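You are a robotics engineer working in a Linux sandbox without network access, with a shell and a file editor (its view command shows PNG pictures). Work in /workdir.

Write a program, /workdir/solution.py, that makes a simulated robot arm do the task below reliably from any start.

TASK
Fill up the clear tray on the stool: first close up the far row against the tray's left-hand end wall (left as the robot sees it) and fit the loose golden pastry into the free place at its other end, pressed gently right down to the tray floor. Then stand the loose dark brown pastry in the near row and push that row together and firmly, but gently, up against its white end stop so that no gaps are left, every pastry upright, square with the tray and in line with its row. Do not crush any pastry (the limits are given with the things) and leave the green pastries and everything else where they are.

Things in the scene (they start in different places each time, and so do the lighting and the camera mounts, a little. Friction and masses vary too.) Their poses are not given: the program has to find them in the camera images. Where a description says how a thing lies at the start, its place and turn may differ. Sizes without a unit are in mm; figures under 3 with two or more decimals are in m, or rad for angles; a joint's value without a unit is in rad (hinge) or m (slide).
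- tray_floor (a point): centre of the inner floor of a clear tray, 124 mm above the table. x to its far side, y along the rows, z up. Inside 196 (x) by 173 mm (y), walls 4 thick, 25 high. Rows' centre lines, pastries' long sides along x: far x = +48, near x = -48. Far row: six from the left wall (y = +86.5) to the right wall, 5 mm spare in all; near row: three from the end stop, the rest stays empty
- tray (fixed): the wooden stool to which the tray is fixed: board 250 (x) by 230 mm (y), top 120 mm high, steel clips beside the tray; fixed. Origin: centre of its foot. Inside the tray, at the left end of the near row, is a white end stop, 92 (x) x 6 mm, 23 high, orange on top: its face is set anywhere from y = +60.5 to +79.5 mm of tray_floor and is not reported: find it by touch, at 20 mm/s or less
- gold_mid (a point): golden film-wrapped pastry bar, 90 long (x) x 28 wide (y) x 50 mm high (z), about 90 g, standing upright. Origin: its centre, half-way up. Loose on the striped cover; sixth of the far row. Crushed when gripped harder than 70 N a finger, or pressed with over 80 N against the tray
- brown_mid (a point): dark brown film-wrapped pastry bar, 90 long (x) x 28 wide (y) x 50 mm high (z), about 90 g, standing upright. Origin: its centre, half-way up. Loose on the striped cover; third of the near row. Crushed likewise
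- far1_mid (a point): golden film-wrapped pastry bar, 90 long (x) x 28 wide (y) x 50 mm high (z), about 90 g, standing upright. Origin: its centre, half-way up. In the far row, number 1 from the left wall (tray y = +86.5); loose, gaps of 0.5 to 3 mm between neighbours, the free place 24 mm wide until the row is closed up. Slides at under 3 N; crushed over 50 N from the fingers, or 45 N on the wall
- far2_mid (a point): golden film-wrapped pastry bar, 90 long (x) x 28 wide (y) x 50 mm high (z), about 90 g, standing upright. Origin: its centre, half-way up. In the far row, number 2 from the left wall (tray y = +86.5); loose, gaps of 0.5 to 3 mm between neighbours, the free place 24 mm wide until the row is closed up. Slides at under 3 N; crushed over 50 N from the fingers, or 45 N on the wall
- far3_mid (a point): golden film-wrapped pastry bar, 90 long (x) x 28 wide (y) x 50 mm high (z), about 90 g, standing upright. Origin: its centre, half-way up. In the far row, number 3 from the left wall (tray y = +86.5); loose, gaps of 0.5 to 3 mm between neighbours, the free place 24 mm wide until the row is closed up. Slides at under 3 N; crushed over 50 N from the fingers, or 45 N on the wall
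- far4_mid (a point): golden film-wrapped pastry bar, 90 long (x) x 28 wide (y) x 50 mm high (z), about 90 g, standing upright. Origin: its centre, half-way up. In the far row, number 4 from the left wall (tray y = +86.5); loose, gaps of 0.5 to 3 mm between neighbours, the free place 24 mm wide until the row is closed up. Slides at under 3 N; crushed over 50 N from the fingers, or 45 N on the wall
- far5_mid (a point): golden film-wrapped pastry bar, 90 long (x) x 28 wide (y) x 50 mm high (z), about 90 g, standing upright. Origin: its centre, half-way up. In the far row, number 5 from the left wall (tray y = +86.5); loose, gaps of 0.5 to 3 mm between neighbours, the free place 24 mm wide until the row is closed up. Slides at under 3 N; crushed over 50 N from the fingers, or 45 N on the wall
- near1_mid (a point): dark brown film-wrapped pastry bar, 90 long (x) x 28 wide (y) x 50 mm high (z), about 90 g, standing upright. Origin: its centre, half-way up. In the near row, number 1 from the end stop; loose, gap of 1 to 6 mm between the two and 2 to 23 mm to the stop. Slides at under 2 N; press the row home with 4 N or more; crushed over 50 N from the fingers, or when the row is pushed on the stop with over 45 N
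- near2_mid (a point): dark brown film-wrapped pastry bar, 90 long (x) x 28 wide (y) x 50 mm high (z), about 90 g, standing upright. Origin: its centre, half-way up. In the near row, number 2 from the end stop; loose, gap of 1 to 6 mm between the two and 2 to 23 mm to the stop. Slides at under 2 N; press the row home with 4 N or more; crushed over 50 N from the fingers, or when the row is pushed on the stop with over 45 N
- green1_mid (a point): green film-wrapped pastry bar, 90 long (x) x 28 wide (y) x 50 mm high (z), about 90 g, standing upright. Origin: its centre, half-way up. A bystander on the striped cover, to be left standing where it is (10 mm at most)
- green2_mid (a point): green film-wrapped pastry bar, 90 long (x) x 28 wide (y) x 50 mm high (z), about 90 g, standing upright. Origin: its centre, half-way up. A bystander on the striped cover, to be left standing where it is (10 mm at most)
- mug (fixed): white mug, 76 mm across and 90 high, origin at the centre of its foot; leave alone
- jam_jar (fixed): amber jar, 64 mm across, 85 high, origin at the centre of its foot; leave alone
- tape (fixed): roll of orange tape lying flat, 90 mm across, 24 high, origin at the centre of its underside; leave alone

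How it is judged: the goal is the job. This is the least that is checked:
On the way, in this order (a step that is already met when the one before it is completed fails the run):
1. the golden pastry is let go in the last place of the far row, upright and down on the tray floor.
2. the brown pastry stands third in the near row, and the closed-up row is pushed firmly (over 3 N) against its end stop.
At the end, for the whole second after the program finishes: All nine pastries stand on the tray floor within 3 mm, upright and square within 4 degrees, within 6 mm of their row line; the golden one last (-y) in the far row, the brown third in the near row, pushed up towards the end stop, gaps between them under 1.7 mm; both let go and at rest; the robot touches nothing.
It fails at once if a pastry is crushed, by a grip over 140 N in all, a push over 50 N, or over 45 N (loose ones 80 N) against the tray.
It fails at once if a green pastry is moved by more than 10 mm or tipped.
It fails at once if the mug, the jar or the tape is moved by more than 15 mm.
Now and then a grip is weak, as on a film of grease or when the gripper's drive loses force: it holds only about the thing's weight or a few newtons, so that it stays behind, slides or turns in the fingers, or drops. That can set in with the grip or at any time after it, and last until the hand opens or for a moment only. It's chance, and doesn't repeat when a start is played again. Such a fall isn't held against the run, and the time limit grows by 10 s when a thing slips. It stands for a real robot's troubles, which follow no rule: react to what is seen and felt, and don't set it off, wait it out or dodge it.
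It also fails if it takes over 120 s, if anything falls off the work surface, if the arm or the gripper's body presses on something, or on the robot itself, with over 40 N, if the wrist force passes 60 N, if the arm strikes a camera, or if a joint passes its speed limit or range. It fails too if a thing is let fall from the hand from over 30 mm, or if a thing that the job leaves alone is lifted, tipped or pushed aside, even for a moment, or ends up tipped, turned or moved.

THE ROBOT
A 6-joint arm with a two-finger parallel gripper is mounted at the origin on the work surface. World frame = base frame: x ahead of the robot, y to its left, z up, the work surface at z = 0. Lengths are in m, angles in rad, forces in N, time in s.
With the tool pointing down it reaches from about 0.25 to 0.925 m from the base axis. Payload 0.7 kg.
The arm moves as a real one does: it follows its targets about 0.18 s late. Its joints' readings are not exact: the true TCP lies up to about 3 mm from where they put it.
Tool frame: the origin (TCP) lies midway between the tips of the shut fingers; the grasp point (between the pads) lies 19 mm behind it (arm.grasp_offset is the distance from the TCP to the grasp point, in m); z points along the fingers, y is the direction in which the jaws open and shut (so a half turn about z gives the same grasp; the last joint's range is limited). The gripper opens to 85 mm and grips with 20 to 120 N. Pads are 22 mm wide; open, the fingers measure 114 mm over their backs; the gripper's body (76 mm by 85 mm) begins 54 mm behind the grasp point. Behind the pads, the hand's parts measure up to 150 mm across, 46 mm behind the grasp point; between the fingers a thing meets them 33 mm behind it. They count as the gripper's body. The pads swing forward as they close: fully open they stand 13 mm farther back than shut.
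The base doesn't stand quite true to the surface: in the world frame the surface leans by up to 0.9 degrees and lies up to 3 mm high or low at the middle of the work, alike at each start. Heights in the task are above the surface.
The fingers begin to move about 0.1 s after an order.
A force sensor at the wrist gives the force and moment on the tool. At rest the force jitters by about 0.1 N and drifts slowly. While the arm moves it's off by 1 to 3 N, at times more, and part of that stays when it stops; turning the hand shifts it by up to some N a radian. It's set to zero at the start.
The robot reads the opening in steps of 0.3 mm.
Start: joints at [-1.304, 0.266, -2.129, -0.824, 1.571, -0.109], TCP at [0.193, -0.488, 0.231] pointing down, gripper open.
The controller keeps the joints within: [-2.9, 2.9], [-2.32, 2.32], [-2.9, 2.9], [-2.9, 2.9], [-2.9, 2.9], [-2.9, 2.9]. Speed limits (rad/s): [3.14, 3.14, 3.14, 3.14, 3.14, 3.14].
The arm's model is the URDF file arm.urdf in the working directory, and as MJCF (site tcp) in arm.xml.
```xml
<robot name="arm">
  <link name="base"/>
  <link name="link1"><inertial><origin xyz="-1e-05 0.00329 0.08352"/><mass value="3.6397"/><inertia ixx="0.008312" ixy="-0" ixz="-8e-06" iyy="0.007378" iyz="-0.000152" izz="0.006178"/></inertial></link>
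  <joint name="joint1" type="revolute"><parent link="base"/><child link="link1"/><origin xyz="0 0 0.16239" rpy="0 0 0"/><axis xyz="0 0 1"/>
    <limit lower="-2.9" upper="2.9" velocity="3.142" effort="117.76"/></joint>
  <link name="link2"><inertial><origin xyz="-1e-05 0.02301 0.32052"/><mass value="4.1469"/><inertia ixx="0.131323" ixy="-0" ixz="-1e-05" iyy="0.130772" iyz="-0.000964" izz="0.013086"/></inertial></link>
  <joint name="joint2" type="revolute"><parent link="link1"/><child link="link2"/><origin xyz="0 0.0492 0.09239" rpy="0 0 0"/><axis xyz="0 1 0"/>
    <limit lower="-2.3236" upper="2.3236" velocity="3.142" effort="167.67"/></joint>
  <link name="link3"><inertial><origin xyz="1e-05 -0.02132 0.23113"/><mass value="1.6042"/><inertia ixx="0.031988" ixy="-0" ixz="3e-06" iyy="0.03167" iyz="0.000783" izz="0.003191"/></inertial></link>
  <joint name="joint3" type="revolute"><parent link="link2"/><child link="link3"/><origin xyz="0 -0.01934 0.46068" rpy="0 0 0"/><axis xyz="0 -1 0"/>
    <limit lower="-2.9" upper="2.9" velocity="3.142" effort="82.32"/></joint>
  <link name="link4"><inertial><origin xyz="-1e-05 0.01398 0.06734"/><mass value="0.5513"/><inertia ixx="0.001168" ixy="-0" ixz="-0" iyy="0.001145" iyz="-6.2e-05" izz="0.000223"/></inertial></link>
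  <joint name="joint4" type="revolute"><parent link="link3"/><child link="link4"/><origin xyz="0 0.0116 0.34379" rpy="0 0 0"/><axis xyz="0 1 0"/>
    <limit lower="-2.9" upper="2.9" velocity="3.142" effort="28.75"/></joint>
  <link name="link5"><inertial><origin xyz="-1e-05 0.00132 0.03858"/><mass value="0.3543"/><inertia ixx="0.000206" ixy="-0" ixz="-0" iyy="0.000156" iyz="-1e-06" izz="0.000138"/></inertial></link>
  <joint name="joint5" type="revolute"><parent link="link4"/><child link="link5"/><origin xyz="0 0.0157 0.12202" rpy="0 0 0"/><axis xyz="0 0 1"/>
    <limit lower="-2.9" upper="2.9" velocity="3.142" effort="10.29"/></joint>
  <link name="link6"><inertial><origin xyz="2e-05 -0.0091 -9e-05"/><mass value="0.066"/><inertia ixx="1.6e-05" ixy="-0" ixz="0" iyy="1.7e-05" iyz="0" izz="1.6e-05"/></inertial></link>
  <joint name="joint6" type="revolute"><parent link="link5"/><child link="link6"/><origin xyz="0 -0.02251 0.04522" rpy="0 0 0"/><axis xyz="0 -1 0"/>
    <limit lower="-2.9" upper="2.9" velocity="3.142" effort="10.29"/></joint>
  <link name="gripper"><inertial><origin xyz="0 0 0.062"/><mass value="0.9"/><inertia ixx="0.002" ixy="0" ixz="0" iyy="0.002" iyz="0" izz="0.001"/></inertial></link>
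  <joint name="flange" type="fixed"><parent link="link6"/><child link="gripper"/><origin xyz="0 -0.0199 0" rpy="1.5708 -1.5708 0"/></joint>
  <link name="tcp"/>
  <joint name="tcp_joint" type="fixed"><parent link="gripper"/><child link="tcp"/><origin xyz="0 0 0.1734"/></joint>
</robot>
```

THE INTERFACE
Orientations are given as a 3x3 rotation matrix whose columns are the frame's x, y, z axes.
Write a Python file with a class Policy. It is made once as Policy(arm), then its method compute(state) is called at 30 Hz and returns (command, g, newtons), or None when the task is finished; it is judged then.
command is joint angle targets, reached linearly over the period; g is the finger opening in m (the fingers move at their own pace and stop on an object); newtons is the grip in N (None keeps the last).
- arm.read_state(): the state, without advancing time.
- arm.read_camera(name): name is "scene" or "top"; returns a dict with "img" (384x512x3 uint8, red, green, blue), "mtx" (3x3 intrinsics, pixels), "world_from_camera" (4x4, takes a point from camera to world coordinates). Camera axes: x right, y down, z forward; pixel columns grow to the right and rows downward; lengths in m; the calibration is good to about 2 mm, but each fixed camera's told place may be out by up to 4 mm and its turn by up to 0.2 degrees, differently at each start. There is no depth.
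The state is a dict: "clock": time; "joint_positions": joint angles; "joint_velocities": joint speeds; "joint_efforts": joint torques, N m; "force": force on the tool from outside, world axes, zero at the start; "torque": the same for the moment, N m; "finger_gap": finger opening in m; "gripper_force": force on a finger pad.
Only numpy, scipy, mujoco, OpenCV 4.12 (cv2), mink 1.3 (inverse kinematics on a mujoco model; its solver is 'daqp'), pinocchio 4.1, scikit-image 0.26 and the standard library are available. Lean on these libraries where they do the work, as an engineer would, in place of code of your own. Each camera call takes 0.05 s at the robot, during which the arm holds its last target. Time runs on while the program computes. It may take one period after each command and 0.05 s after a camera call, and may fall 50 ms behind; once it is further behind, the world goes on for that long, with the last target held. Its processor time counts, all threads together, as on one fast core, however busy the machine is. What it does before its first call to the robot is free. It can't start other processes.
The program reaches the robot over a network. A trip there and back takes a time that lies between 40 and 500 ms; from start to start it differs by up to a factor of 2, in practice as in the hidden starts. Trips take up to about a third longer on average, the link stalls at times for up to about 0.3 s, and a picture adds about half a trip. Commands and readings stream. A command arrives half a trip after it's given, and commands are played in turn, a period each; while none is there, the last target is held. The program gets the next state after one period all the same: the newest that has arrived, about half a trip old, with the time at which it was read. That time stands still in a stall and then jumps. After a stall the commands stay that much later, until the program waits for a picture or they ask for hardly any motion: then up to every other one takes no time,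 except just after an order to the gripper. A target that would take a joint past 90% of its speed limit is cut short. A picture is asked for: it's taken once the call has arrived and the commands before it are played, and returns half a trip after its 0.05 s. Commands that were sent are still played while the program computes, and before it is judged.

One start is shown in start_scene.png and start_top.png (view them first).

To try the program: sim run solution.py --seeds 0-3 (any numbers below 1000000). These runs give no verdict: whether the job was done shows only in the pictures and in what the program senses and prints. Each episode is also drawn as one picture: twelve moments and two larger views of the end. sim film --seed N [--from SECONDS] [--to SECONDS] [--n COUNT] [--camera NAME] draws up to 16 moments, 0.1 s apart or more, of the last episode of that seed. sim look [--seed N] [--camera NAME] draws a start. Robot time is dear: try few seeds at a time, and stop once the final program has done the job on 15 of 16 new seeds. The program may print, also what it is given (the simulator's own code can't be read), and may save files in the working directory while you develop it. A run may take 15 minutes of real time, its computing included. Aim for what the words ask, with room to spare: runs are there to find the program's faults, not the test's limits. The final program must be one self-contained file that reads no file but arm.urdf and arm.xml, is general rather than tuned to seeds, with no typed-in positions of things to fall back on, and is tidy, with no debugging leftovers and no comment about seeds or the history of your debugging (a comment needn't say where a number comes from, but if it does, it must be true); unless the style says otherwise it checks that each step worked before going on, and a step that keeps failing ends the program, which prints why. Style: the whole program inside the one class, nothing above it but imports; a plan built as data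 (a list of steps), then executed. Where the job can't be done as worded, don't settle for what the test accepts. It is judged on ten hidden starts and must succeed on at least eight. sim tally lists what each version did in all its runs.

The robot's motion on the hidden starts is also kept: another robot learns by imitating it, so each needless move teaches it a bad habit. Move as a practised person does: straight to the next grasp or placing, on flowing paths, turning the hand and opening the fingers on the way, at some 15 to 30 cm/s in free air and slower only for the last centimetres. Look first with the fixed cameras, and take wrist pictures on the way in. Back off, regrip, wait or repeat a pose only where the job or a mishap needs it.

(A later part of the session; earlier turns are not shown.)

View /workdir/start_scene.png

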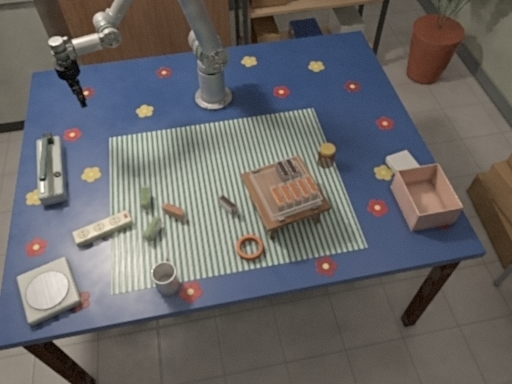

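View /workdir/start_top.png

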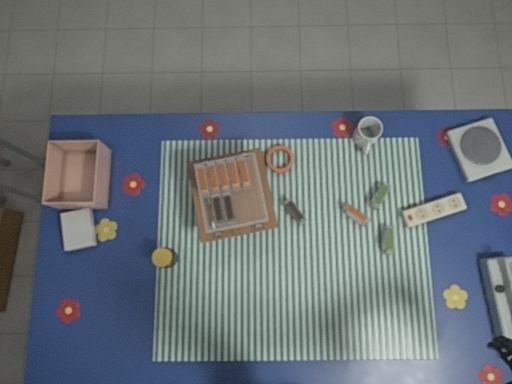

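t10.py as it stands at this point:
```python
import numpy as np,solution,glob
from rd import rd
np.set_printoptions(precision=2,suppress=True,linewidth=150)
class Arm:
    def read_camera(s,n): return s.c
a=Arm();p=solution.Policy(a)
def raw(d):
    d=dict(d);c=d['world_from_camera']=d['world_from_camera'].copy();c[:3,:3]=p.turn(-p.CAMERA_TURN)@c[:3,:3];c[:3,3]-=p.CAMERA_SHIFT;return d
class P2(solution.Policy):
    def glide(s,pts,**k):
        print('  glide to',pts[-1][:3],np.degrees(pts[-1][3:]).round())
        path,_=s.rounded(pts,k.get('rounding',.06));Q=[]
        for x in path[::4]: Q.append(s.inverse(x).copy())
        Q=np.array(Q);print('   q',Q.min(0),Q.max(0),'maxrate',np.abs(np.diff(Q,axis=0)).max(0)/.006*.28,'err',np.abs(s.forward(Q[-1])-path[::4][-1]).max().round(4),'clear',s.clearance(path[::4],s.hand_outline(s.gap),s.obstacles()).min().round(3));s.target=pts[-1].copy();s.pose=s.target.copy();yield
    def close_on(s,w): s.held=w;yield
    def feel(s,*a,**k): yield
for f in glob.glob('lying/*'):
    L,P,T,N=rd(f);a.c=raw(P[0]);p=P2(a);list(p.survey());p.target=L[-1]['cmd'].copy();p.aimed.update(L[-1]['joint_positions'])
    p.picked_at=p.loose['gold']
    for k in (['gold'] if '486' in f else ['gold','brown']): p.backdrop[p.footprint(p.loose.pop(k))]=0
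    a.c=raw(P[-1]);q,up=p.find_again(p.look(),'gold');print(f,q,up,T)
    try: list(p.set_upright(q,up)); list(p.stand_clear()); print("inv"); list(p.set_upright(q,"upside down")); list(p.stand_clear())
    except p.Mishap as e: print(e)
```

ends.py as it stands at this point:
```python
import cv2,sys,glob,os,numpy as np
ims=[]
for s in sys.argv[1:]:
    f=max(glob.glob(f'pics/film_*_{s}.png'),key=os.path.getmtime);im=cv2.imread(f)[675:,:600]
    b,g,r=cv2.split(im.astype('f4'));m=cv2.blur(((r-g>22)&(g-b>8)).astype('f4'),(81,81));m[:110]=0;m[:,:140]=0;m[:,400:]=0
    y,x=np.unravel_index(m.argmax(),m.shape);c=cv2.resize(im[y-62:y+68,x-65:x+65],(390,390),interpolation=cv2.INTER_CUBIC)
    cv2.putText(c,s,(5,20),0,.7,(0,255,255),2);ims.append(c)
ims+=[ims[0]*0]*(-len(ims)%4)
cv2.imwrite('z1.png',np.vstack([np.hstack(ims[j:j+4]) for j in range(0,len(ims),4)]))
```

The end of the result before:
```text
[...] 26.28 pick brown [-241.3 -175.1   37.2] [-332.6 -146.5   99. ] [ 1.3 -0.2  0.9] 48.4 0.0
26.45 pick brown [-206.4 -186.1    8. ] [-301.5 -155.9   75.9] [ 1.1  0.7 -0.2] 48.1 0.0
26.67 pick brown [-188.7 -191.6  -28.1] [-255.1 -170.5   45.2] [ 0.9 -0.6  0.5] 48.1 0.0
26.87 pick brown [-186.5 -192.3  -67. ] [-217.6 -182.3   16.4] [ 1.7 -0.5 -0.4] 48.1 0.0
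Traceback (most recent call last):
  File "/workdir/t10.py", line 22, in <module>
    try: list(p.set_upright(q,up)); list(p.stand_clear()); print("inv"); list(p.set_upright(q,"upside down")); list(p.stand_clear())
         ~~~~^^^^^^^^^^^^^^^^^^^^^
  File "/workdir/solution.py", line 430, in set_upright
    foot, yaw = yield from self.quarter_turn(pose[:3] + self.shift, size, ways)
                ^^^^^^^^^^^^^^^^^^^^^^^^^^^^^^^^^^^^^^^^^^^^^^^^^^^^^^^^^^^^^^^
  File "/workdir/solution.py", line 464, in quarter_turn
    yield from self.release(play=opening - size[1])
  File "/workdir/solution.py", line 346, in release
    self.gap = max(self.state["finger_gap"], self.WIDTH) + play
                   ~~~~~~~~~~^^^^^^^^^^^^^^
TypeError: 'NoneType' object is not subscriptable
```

```bash
cd /workdir && sed -i 's/p=P2(a);/p=P2(a);p.state={"finger_gap":.028};/' t10.py && python t10.py | grep -v "  q " | cut -c1-70; sim run solution.py --seeds 320-323 | grep -v drawn; sim run solution.py --seeds 324-327 | grep -v drawn; sed -i 's/y-62:y+68,x-65:x+65/y-62:y+78,x-70:x+70/' ends.py; python ends.py $(seq 320 327)
```

View /workdir/z1.png

```text
lying/558_265.pkl [ 0.46 -0.21 -0.   -0.08] on its side [ 0.56  0.27  
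  glide to [ 0.46 -0.21  0.01] [-4.  0. 45.]
  glide to [ 0.41 -0.31  0.05] [-127.    0.  -45.]
  glide to [ 0.42 -0.31  0.05] [-37.   0.  45.]
  glide to [ 0.41 -0.32  0.03] [ 53.   0. -45.]
  glide to [ 0.21 -0.17  0.24] [53.  0.  0.]
inv
  glide to [ 0.47 -0.21  0.03] [-4.  0. 45.]
  glide to [ 0.41 -0.32  0.05] [ 53.   0. -45.]
  glide to [ 0.41 -0.3   0.05] [53.  0. 45.]
  glide to [ 0.41 -0.32  0.03] [ 53.   0. -45.]
  glide to [ 0.21 -0.17  0.24] [53.  0.  0.]
lying/486_257.pkl [ 0.47  0.02 -0.    0.84] on its side [ 0.49  0.26  
  glide to [0.47 0.02 0.01] [ 48.   0. -35.]
  glide to [0.47 0.02 0.05] [-88.   0.  55.]
  glide to [0.48 0.02 0.05] [ 2.  0. 45.]
  glide to [0.47 0.01 0.04] [ 92.   0. -45.]
  glide to [0.27 0.01 0.24] [92.  0.  0.]
inv
  glide to [0.46 0.02 0.03] [ 48.   0. -45.]
  glide to [0.47 0.01 0.06] [-88.   0.  45.]
  glide to [0.47 0.03 0.05] [92.  0. 35.]
  glide to [0.47 0.04 0.04] [ 96.   0. -55.]
  glide to [0.27 0.02 0.24] [96.  0.  0.]
lying/533_320.pkl [ 0.58 -0.09 -0.    1.75] on its side [ 0.53  0.32  
  glide to [ 0.58 -0.09  0.01] [-79.   0. -45.]
  glide to [0.53 0.02 0.05] [-88.   0.  45.]
  glide to [0.54 0.02 0.05] [ 2.  0. 45.]
  glide to [0.53 0.01 0.04] [ 92.   0. -45.]
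  glide to [0.27 0.01 0.24] [92.  0.  0.]
inv
  glide to [ 0.58 -0.08  0.03] [-79.   0. -45.]
  glide to [0.53 0.01 0.06] [-88.   0.  45.]
  glide to [0.53 0.03 0.05] [92.  0. 45.]
  glide to [0.53 0.01 0.04] [ 92.   0. -45.]
  glide to [0.27 0.01 0.24] [92.  0.  0.]
seed 320: ran (45.53 s, 0.21 s of it while the program computed)
  peaks (forces smoothed over 0.04 s; joint_speed as a share of its limit): {'wrist_N': 14.56, 'joint_speed': 0.63}
  printed:
    16.2 s, pick brown: the pastry can only be gripped askew here, so it must be moved into the open.
    Near row: pushed home with 10 N.
    Far row: widest gap 0.8 mm, golden pastry -3.6 mm off line.
    The tray is filled.
seed 321: ran (33.34 s, 0.22 s of it while the program computed)
  peaks (forces smoothed over 0.04 s; joint_speed as a share of its limit): {'wrist_N': 16.46, 'joint_speed': 0.64}
  printed:
    Near row: pushed home with 13 N.
    Far row: widest gap 0.3 mm, golden pastry -0.7 mm off line.
    The tray is filled.
seed 322: ran (42.08 s, 0.23 s of it while the program computed)
  peaks (forces smoothed over 0.04 s; joint_speed as a share of its limit): {'wrist_N': 14.74, 'joint_speed': 0.63}
  printed:
    Near row: pushed home with 11 N.
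    Far row: widest gap 0.3 mm, golden pastry -4.8 mm off line.
    Far row: widest gap 0.3 mm, golden pastry -1.4 mm off line.
    The tray is filled.
seed 323: ran (35.13 s, 0.27 s of it while the program computed)
  peaks (forces smoothed over 0.04 s; joint_speed as a share of its limit): {'wrist_N': 13.03, 'joint_speed': 0.63}
  printed:
    Near row: pushed home with 12 N.
    Far row: widest gap 0.3 mm, golden pastry -1.3 mm off line.
    The tray is filled.
4 run
seed 324: ran (51.66 s, 0.16 s of it while the program computed)
  peaks (forces smoothed over 0.04 s; joint_speed as a share of its limit): {'wrist_N': 21.79, 'joint_speed': 0.62}
  printed:
    5.4 s, close far row: the pastry slipped out of the fingers.
    22.9 s, pick brown: the pastry can only be gripped askew here, so it must be moved into the open.
    Near row: pushed home with 12 N.
    Far row: widest gap 0.8 mm, golden pastry -2.2 mm off line.
    The tray is filled.
seed 325: ran (36.36 s, 0.18 s of it while the program computed)
  peaks (forces smoothed over 0.04 s; joint_speed as a share of its limit): {'wrist_N': 13.82, 'joint_speed': 0.61}
  printed:
    Near row: pushed home with 10 N.
    Far row: widest gap 0.5 mm, golden pastry -3.1 mm off line.
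    The tray is filled.
seed 326: ran (32.12 s, 0.25 s of it while the program computed)
  peaks (forces smoothed over 0.04 s; joint_speed as a share of its limit): {'wrist_N': 14.99, 'joint_speed': 0.64}
  printed:
    Near row: pushed home with 12 N.
    Far row: widest gap 0.8 mm, golden pastry -0.4 mm off line.
    The tray is filled.
seed 327: ran (42.15 s, 0.21 s of it while the program computed)
  peaks (forces smoothed over 0.04 s; joint_speed as a share of its limit): {'wrist_N': 18.76, 'joint_speed': 0.63}
  printed:
    Near row: pushed home with 16 N.
    Far row: widest gap 0.5 mm, golden pastry -5.4 mm off line.
    Far row: widest gap 0.8 mm, golden pastry -2.1 mm off line.
    The tray is filled.
4 run
```

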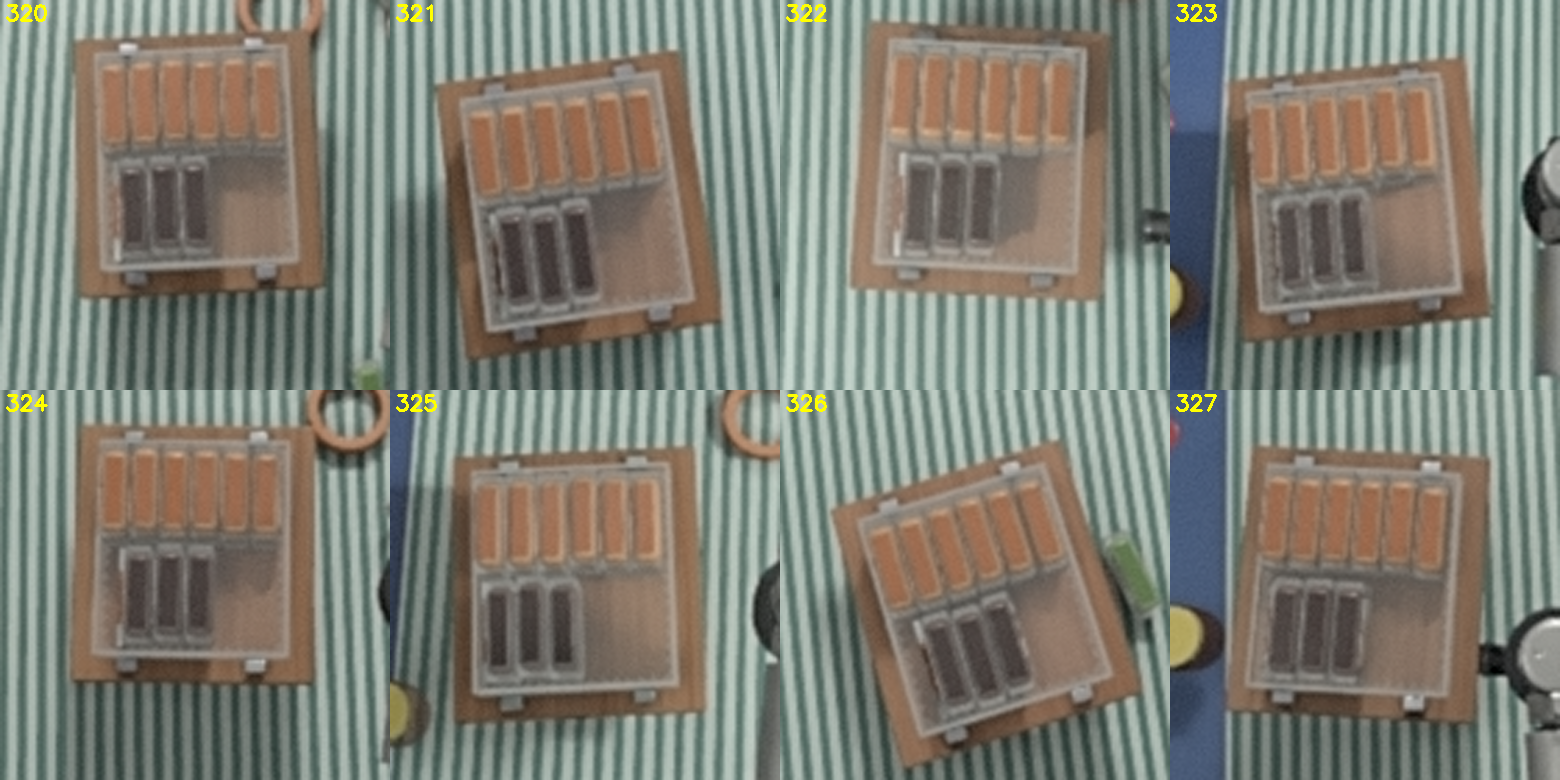

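```bash
cd /workdir && cat > stail.py <<'E'

_P=Policy
class Policy(_P):
    def execute(s):
        import pickle
        yield from s.survey()
        pickle.dump(s.arm.read_camera('top'),open('data/s%d_%d.pkl'%tuple(s.tray[:2]*1e3),'wb'))
        np.set_printoptions(precision=0,suppress=True,linewidth=150)
        print('tray',s.tray*1e3,[b.centre*1e3 for b in s.bystanders],s.loose['gold']*1e3,s.loose['brown']*1e3)
        s.loose.pop('gold');seen=s.loose.pop('brown');yaw=s.nearest_angle(seen[3],s.tray[3],np.pi);s.AMPLE_ROOM=1
        print(s.in_tray(seen)*1e3,np.degrees(yaw-s.tray[3]))
        for roll in(-12,-6,0,6,12):
            print(roll,np.array([s.room_at(s.backed_off(np.r_[seen[:3]+[0,0,.039],yaw,np.radians([roll,p])],-.011),.042) for p in range(-40,41,10)])*1e3)
E
cat solution.py stail.py > dev.py; sim run dev.py --seeds 320,324 | grep -v drawn; python -c "
import pickle,glob,cv2,numpy as np
cv2.imwrite('z2.png',np.hstack([cv2.resize(pickle.load(open(f,'rb'))['img'][90:320,150:450],None,fx=2.5,fy=2.5) for f in glob.glob('data/s*_*.pkl')])[...,::-1])"
```

View /workdir/z2.png

```text
seed 320: ran (2.15 s, 0.17 s of it while the program computed)
  peaks (forces smoothed over 0.04 s; joint_speed as a share of its limit): {'wrist_N': 0.03, 'joint_speed': 0.0}
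  printed:
    tray [604. 119. 124.  80.] [array([382., -61.,  22.]), array([ 619., -235.,   23.]), array([803., -88.,  45.])] [  432.  -170.    -3. -1334.] [ 484.  -56.   -2. -273.]
    [-134. -164. -126.] -20.225864926510923
    -12 [8. 1. 0. 0. 0. 0. 0. 0. 0.]
    -6 [9. 2. 0. 0. 0. 0. 0. 0. 0.]
    0 [11.  4.  0.  0.  0.  0.  0.  0.  0.]
    6 [11.  3.  0.  0.  0.  0.  0.  0.  3.]
    12 [9. 1. 0. 3. 6. 0. 2. 5. 8.]
seed 324: ran (2.26 s, 0.18 s of it while the program computed)
  peaks (forces smoothed over 0.04 s; joint_speed as a share of its limit): {'wrist_N': 0.03, 'joint_speed': 0.0}
  printed:
    tray [600. 157. 124. -29.] [array([ 584., -270.,   22.]), array([ 428., -135.,   22.]), array([ 650., -112.,   45.])] [ 511. -175.   -2. 1329.] [570. -39.  -1. 897.]
    [ -25. -197. -126.] 53.05534112299843
    -12 [15. 16. 16. 15. 16.  4.  0.  0.  0.]
    -6 [8. 8. 9. 9. 8. 8. 0. 0. 0.]
    0 [2. 1. 1. 3. 2. 1. 1. 0. 0.]
    6 [0. 0. 0. 0. 0. 0. 0. 0. 0.]
    12 [0. 0. 0. 0. 0. 0. 0. 0. 0.]
2 run
```

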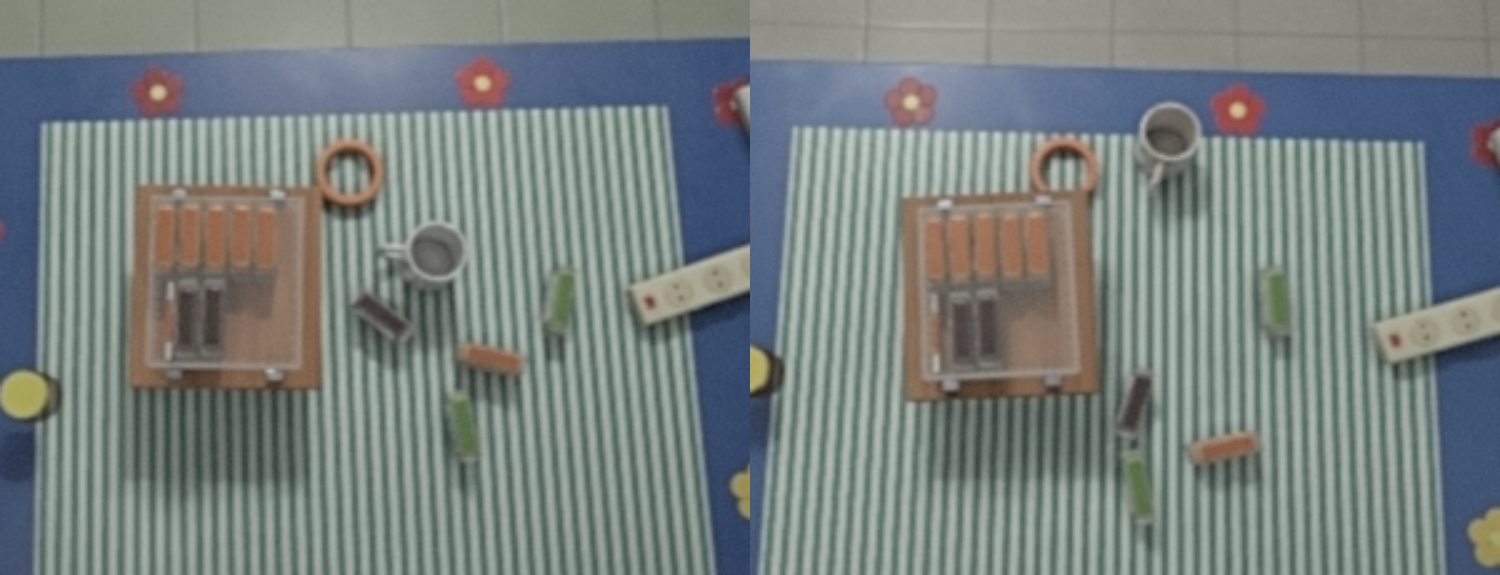

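```bash
cd /workdir && sim run solution.py --seeds 328-331 | grep -v drawn; sim run solution.py --seeds 332-335 | grep -v drawn; python ends.py $(seq 328 335)
```

View /workdir/z1.png

```text
seed 328: ran (45.24 s, 0.25 s of it while the program computed)
  peaks (forces smoothed over 0.04 s; joint_speed as a share of its limit): {'wrist_N': 13.14, 'joint_speed': 0.63}
  printed:
    5.7 s, close far row: the pastry slipped out of the fingers.
    Near row: pushed home with 12 N.
    Far row: widest gap 0.3 mm, golden pastry -2.3 mm off line.
    The tray is filled.
seed 329: ran (32.57 s, 0.14 s of it while the program computed)
  peaks (forces smoothed over 0.04 s; joint_speed as a share of its limit): {'wrist_N': 12.3, 'joint_speed': 0.62}
  printed:
    Near row: pushed home with 11 N.
    Far row: widest gap 0.5 mm, golden pastry -0.7 mm off line.
    The tray is filled.
seed 330: ran (38.54 s, 0.24 s of it while the program computed)
  peaks (forces smoothed over 0.04 s; joint_speed as a share of its limit): {'wrist_N': 19.49, 'joint_speed': 0.63}
  printed:
    Near row: pushed home with 13 N.
    Far row: widest gap 0.8 mm, golden pastry +0.9 mm off line.
    The tray is filled.
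seed 331: ran (35.62 s, 0.14 s of it while the program computed)
  peaks (forces smoothed over 0.04 s; joint_speed as a share of its limit): {'wrist_N': 15.47, 'joint_speed': 0.63}
  printed:
    Near row: pushed home with 13 N.
    Far row: widest gap 0.5 mm, golden pastry -2.2 mm off line.
    The tray is filled.
4 run
seed 332: ran (35.76 s, 0.21 s of it while the program computed)
  peaks (forces smoothed over 0.04 s; joint_speed as a share of its limit): {'wrist_N': 13.29, 'joint_speed': 0.63}
  printed:
    Near row: pushed home with 10 N.
    Far row: widest gap 0.5 mm, golden pastry -4.0 mm off line.
    The tray is filled.
seed 333: ran (35.71 s, 0.22 s of it while the program computed)
  peaks (forces smoothed over 0.04 s; joint_speed as a share of its limit): {'wrist_N': 14.8, 'joint_speed': 0.63}
  printed:
    Near row: pushed home with 12 N.
    Far row: widest gap 0.3 mm, golden pastry -0.5 mm off line.
    The tray is filled.
seed 334: ran (38.67 s, 0.22 s of it while the program computed)
  peaks (forces smoothed over 0.04 s; joint_speed as a share of its limit): {'wrist_N': 15.31, 'joint_speed': 0.63}
  printed:
    Near row: pushed home with 13 N.
    Far row: widest gap 0.5 mm, golden pastry -0.9 mm off line.
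    The tray is filled.
seed 335: ran (35.33 s, 0.22 s of it while the program computed)
  peaks (forces smoothed over 0.04 s; joint_speed as a share of its limit): {'wrist_N': 13.32, 'joint_speed': 0.63}
  printed:
    Near row: pushed home with 11 N.
    Far row: widest gap 0.5 mm, golden pastry -2.6 mm off line.
    The tray is filled.
4 run
```

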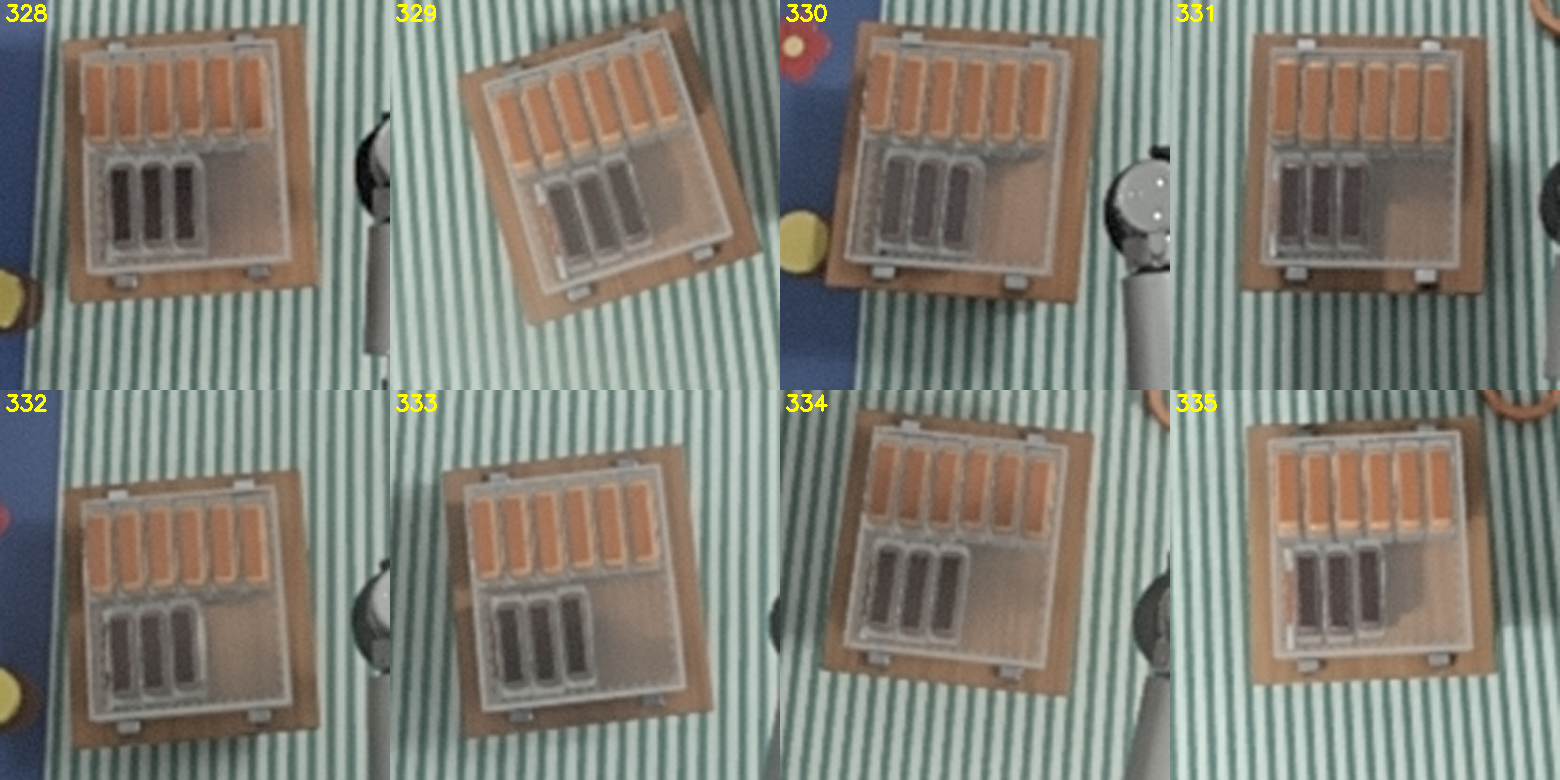

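```bash
cd /workdir && sim tally | tail -32; awk 'length>120' solution.py; grep -n -i "seed\|debug\|TODO\|open(" solution.py; python - <<'E'
import ast,re
s=open('solution.py').read();t=ast.parse(s);print([type(n).__name__ for n in t.body],len(s.splitlines()))
for n in t.body[-1].body:
    for k in ([n.name] if hasattr(n,'name') else [x.id for x in ast.walk(n) if isinstance(x,ast.Name) and isinstance(x.ctx,ast.Store)]):
        if len(re.findall(r'\b'+k+r'\b',s))<2: print('unused',k)
E
```

```text
versions 1-24: 65 runs
version 25, dev.py: 4 runs, on seeds 14,24-25,148; peak wrist force 18 N, highest fall 8 mm, largest shift of a thing to be left alone 0 mm
version 26, dev.py: 3 runs, on seeds 24-25,148; peak wrist force 18 N, highest fall 6 mm, largest shift of a thing to be left alone 0 mm
version 27, dev.py: 3 runs, on seeds 24,26,148; peak wrist force 20 N, highest fall 8 mm, largest shift of a thing to be left alone 0 mm
version 28, solution.py: 4 runs, on seeds 300-303; peak wrist force 23 N, highest fall 9 mm, largest shift of a thing to be left alone 0 mm
version 29, dev.py: 4 runs, on seeds 14,25,148,302; peak wrist force 27 N, highest fall 8 mm, largest shift of a thing to be left alone 0 mm
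version 30, dev.py: 2 runs, on seeds 14,148; peak wrist force 15 N, highest fall 8 mm, largest shift of a thing to be left alone 0 mm
version 31, solution.py: 8 runs, on seeds 304-311; peak wrist force 27 N, highest fall 9 mm, largest shift of a thing to be left alone 0 mm
version 32, dev.py: 2 runs, on seeds 304,307; peak wrist force 27 N, highest fall 8 mm, largest shift of a thing to be left alone 0 mm
version 33, dev.py: 1 runs, on seeds 304; peak wrist force 21 N, highest fall 8 mm, largest shift of a thing to be left alone 0 mm
version 34, dev.py: 2 runs, on seeds 15,304; peak wrist force 29 N, highest fall 6 mm, largest shift of a thing to be left alone 0 mm
version 35, solution.py as it stands: 16 runs, on seeds 320-335; peak wrist force 22 N, highest fall 9 mm, largest shift of a thing to be left alone 0 mm
version 36, dev.py: 2 runs, on seeds 320,324; peak wrist force 0 N, highest fall 0 mm, largest shift of a thing to be left alone 0 mm
['Import', 'ImportFrom', 'Import', 'Import', 'Import', 'Import', 'ImportFrom', 'ImportFrom', 'ImportFrom', 'ClassDef'] 960
unused __init__
unused compute
```

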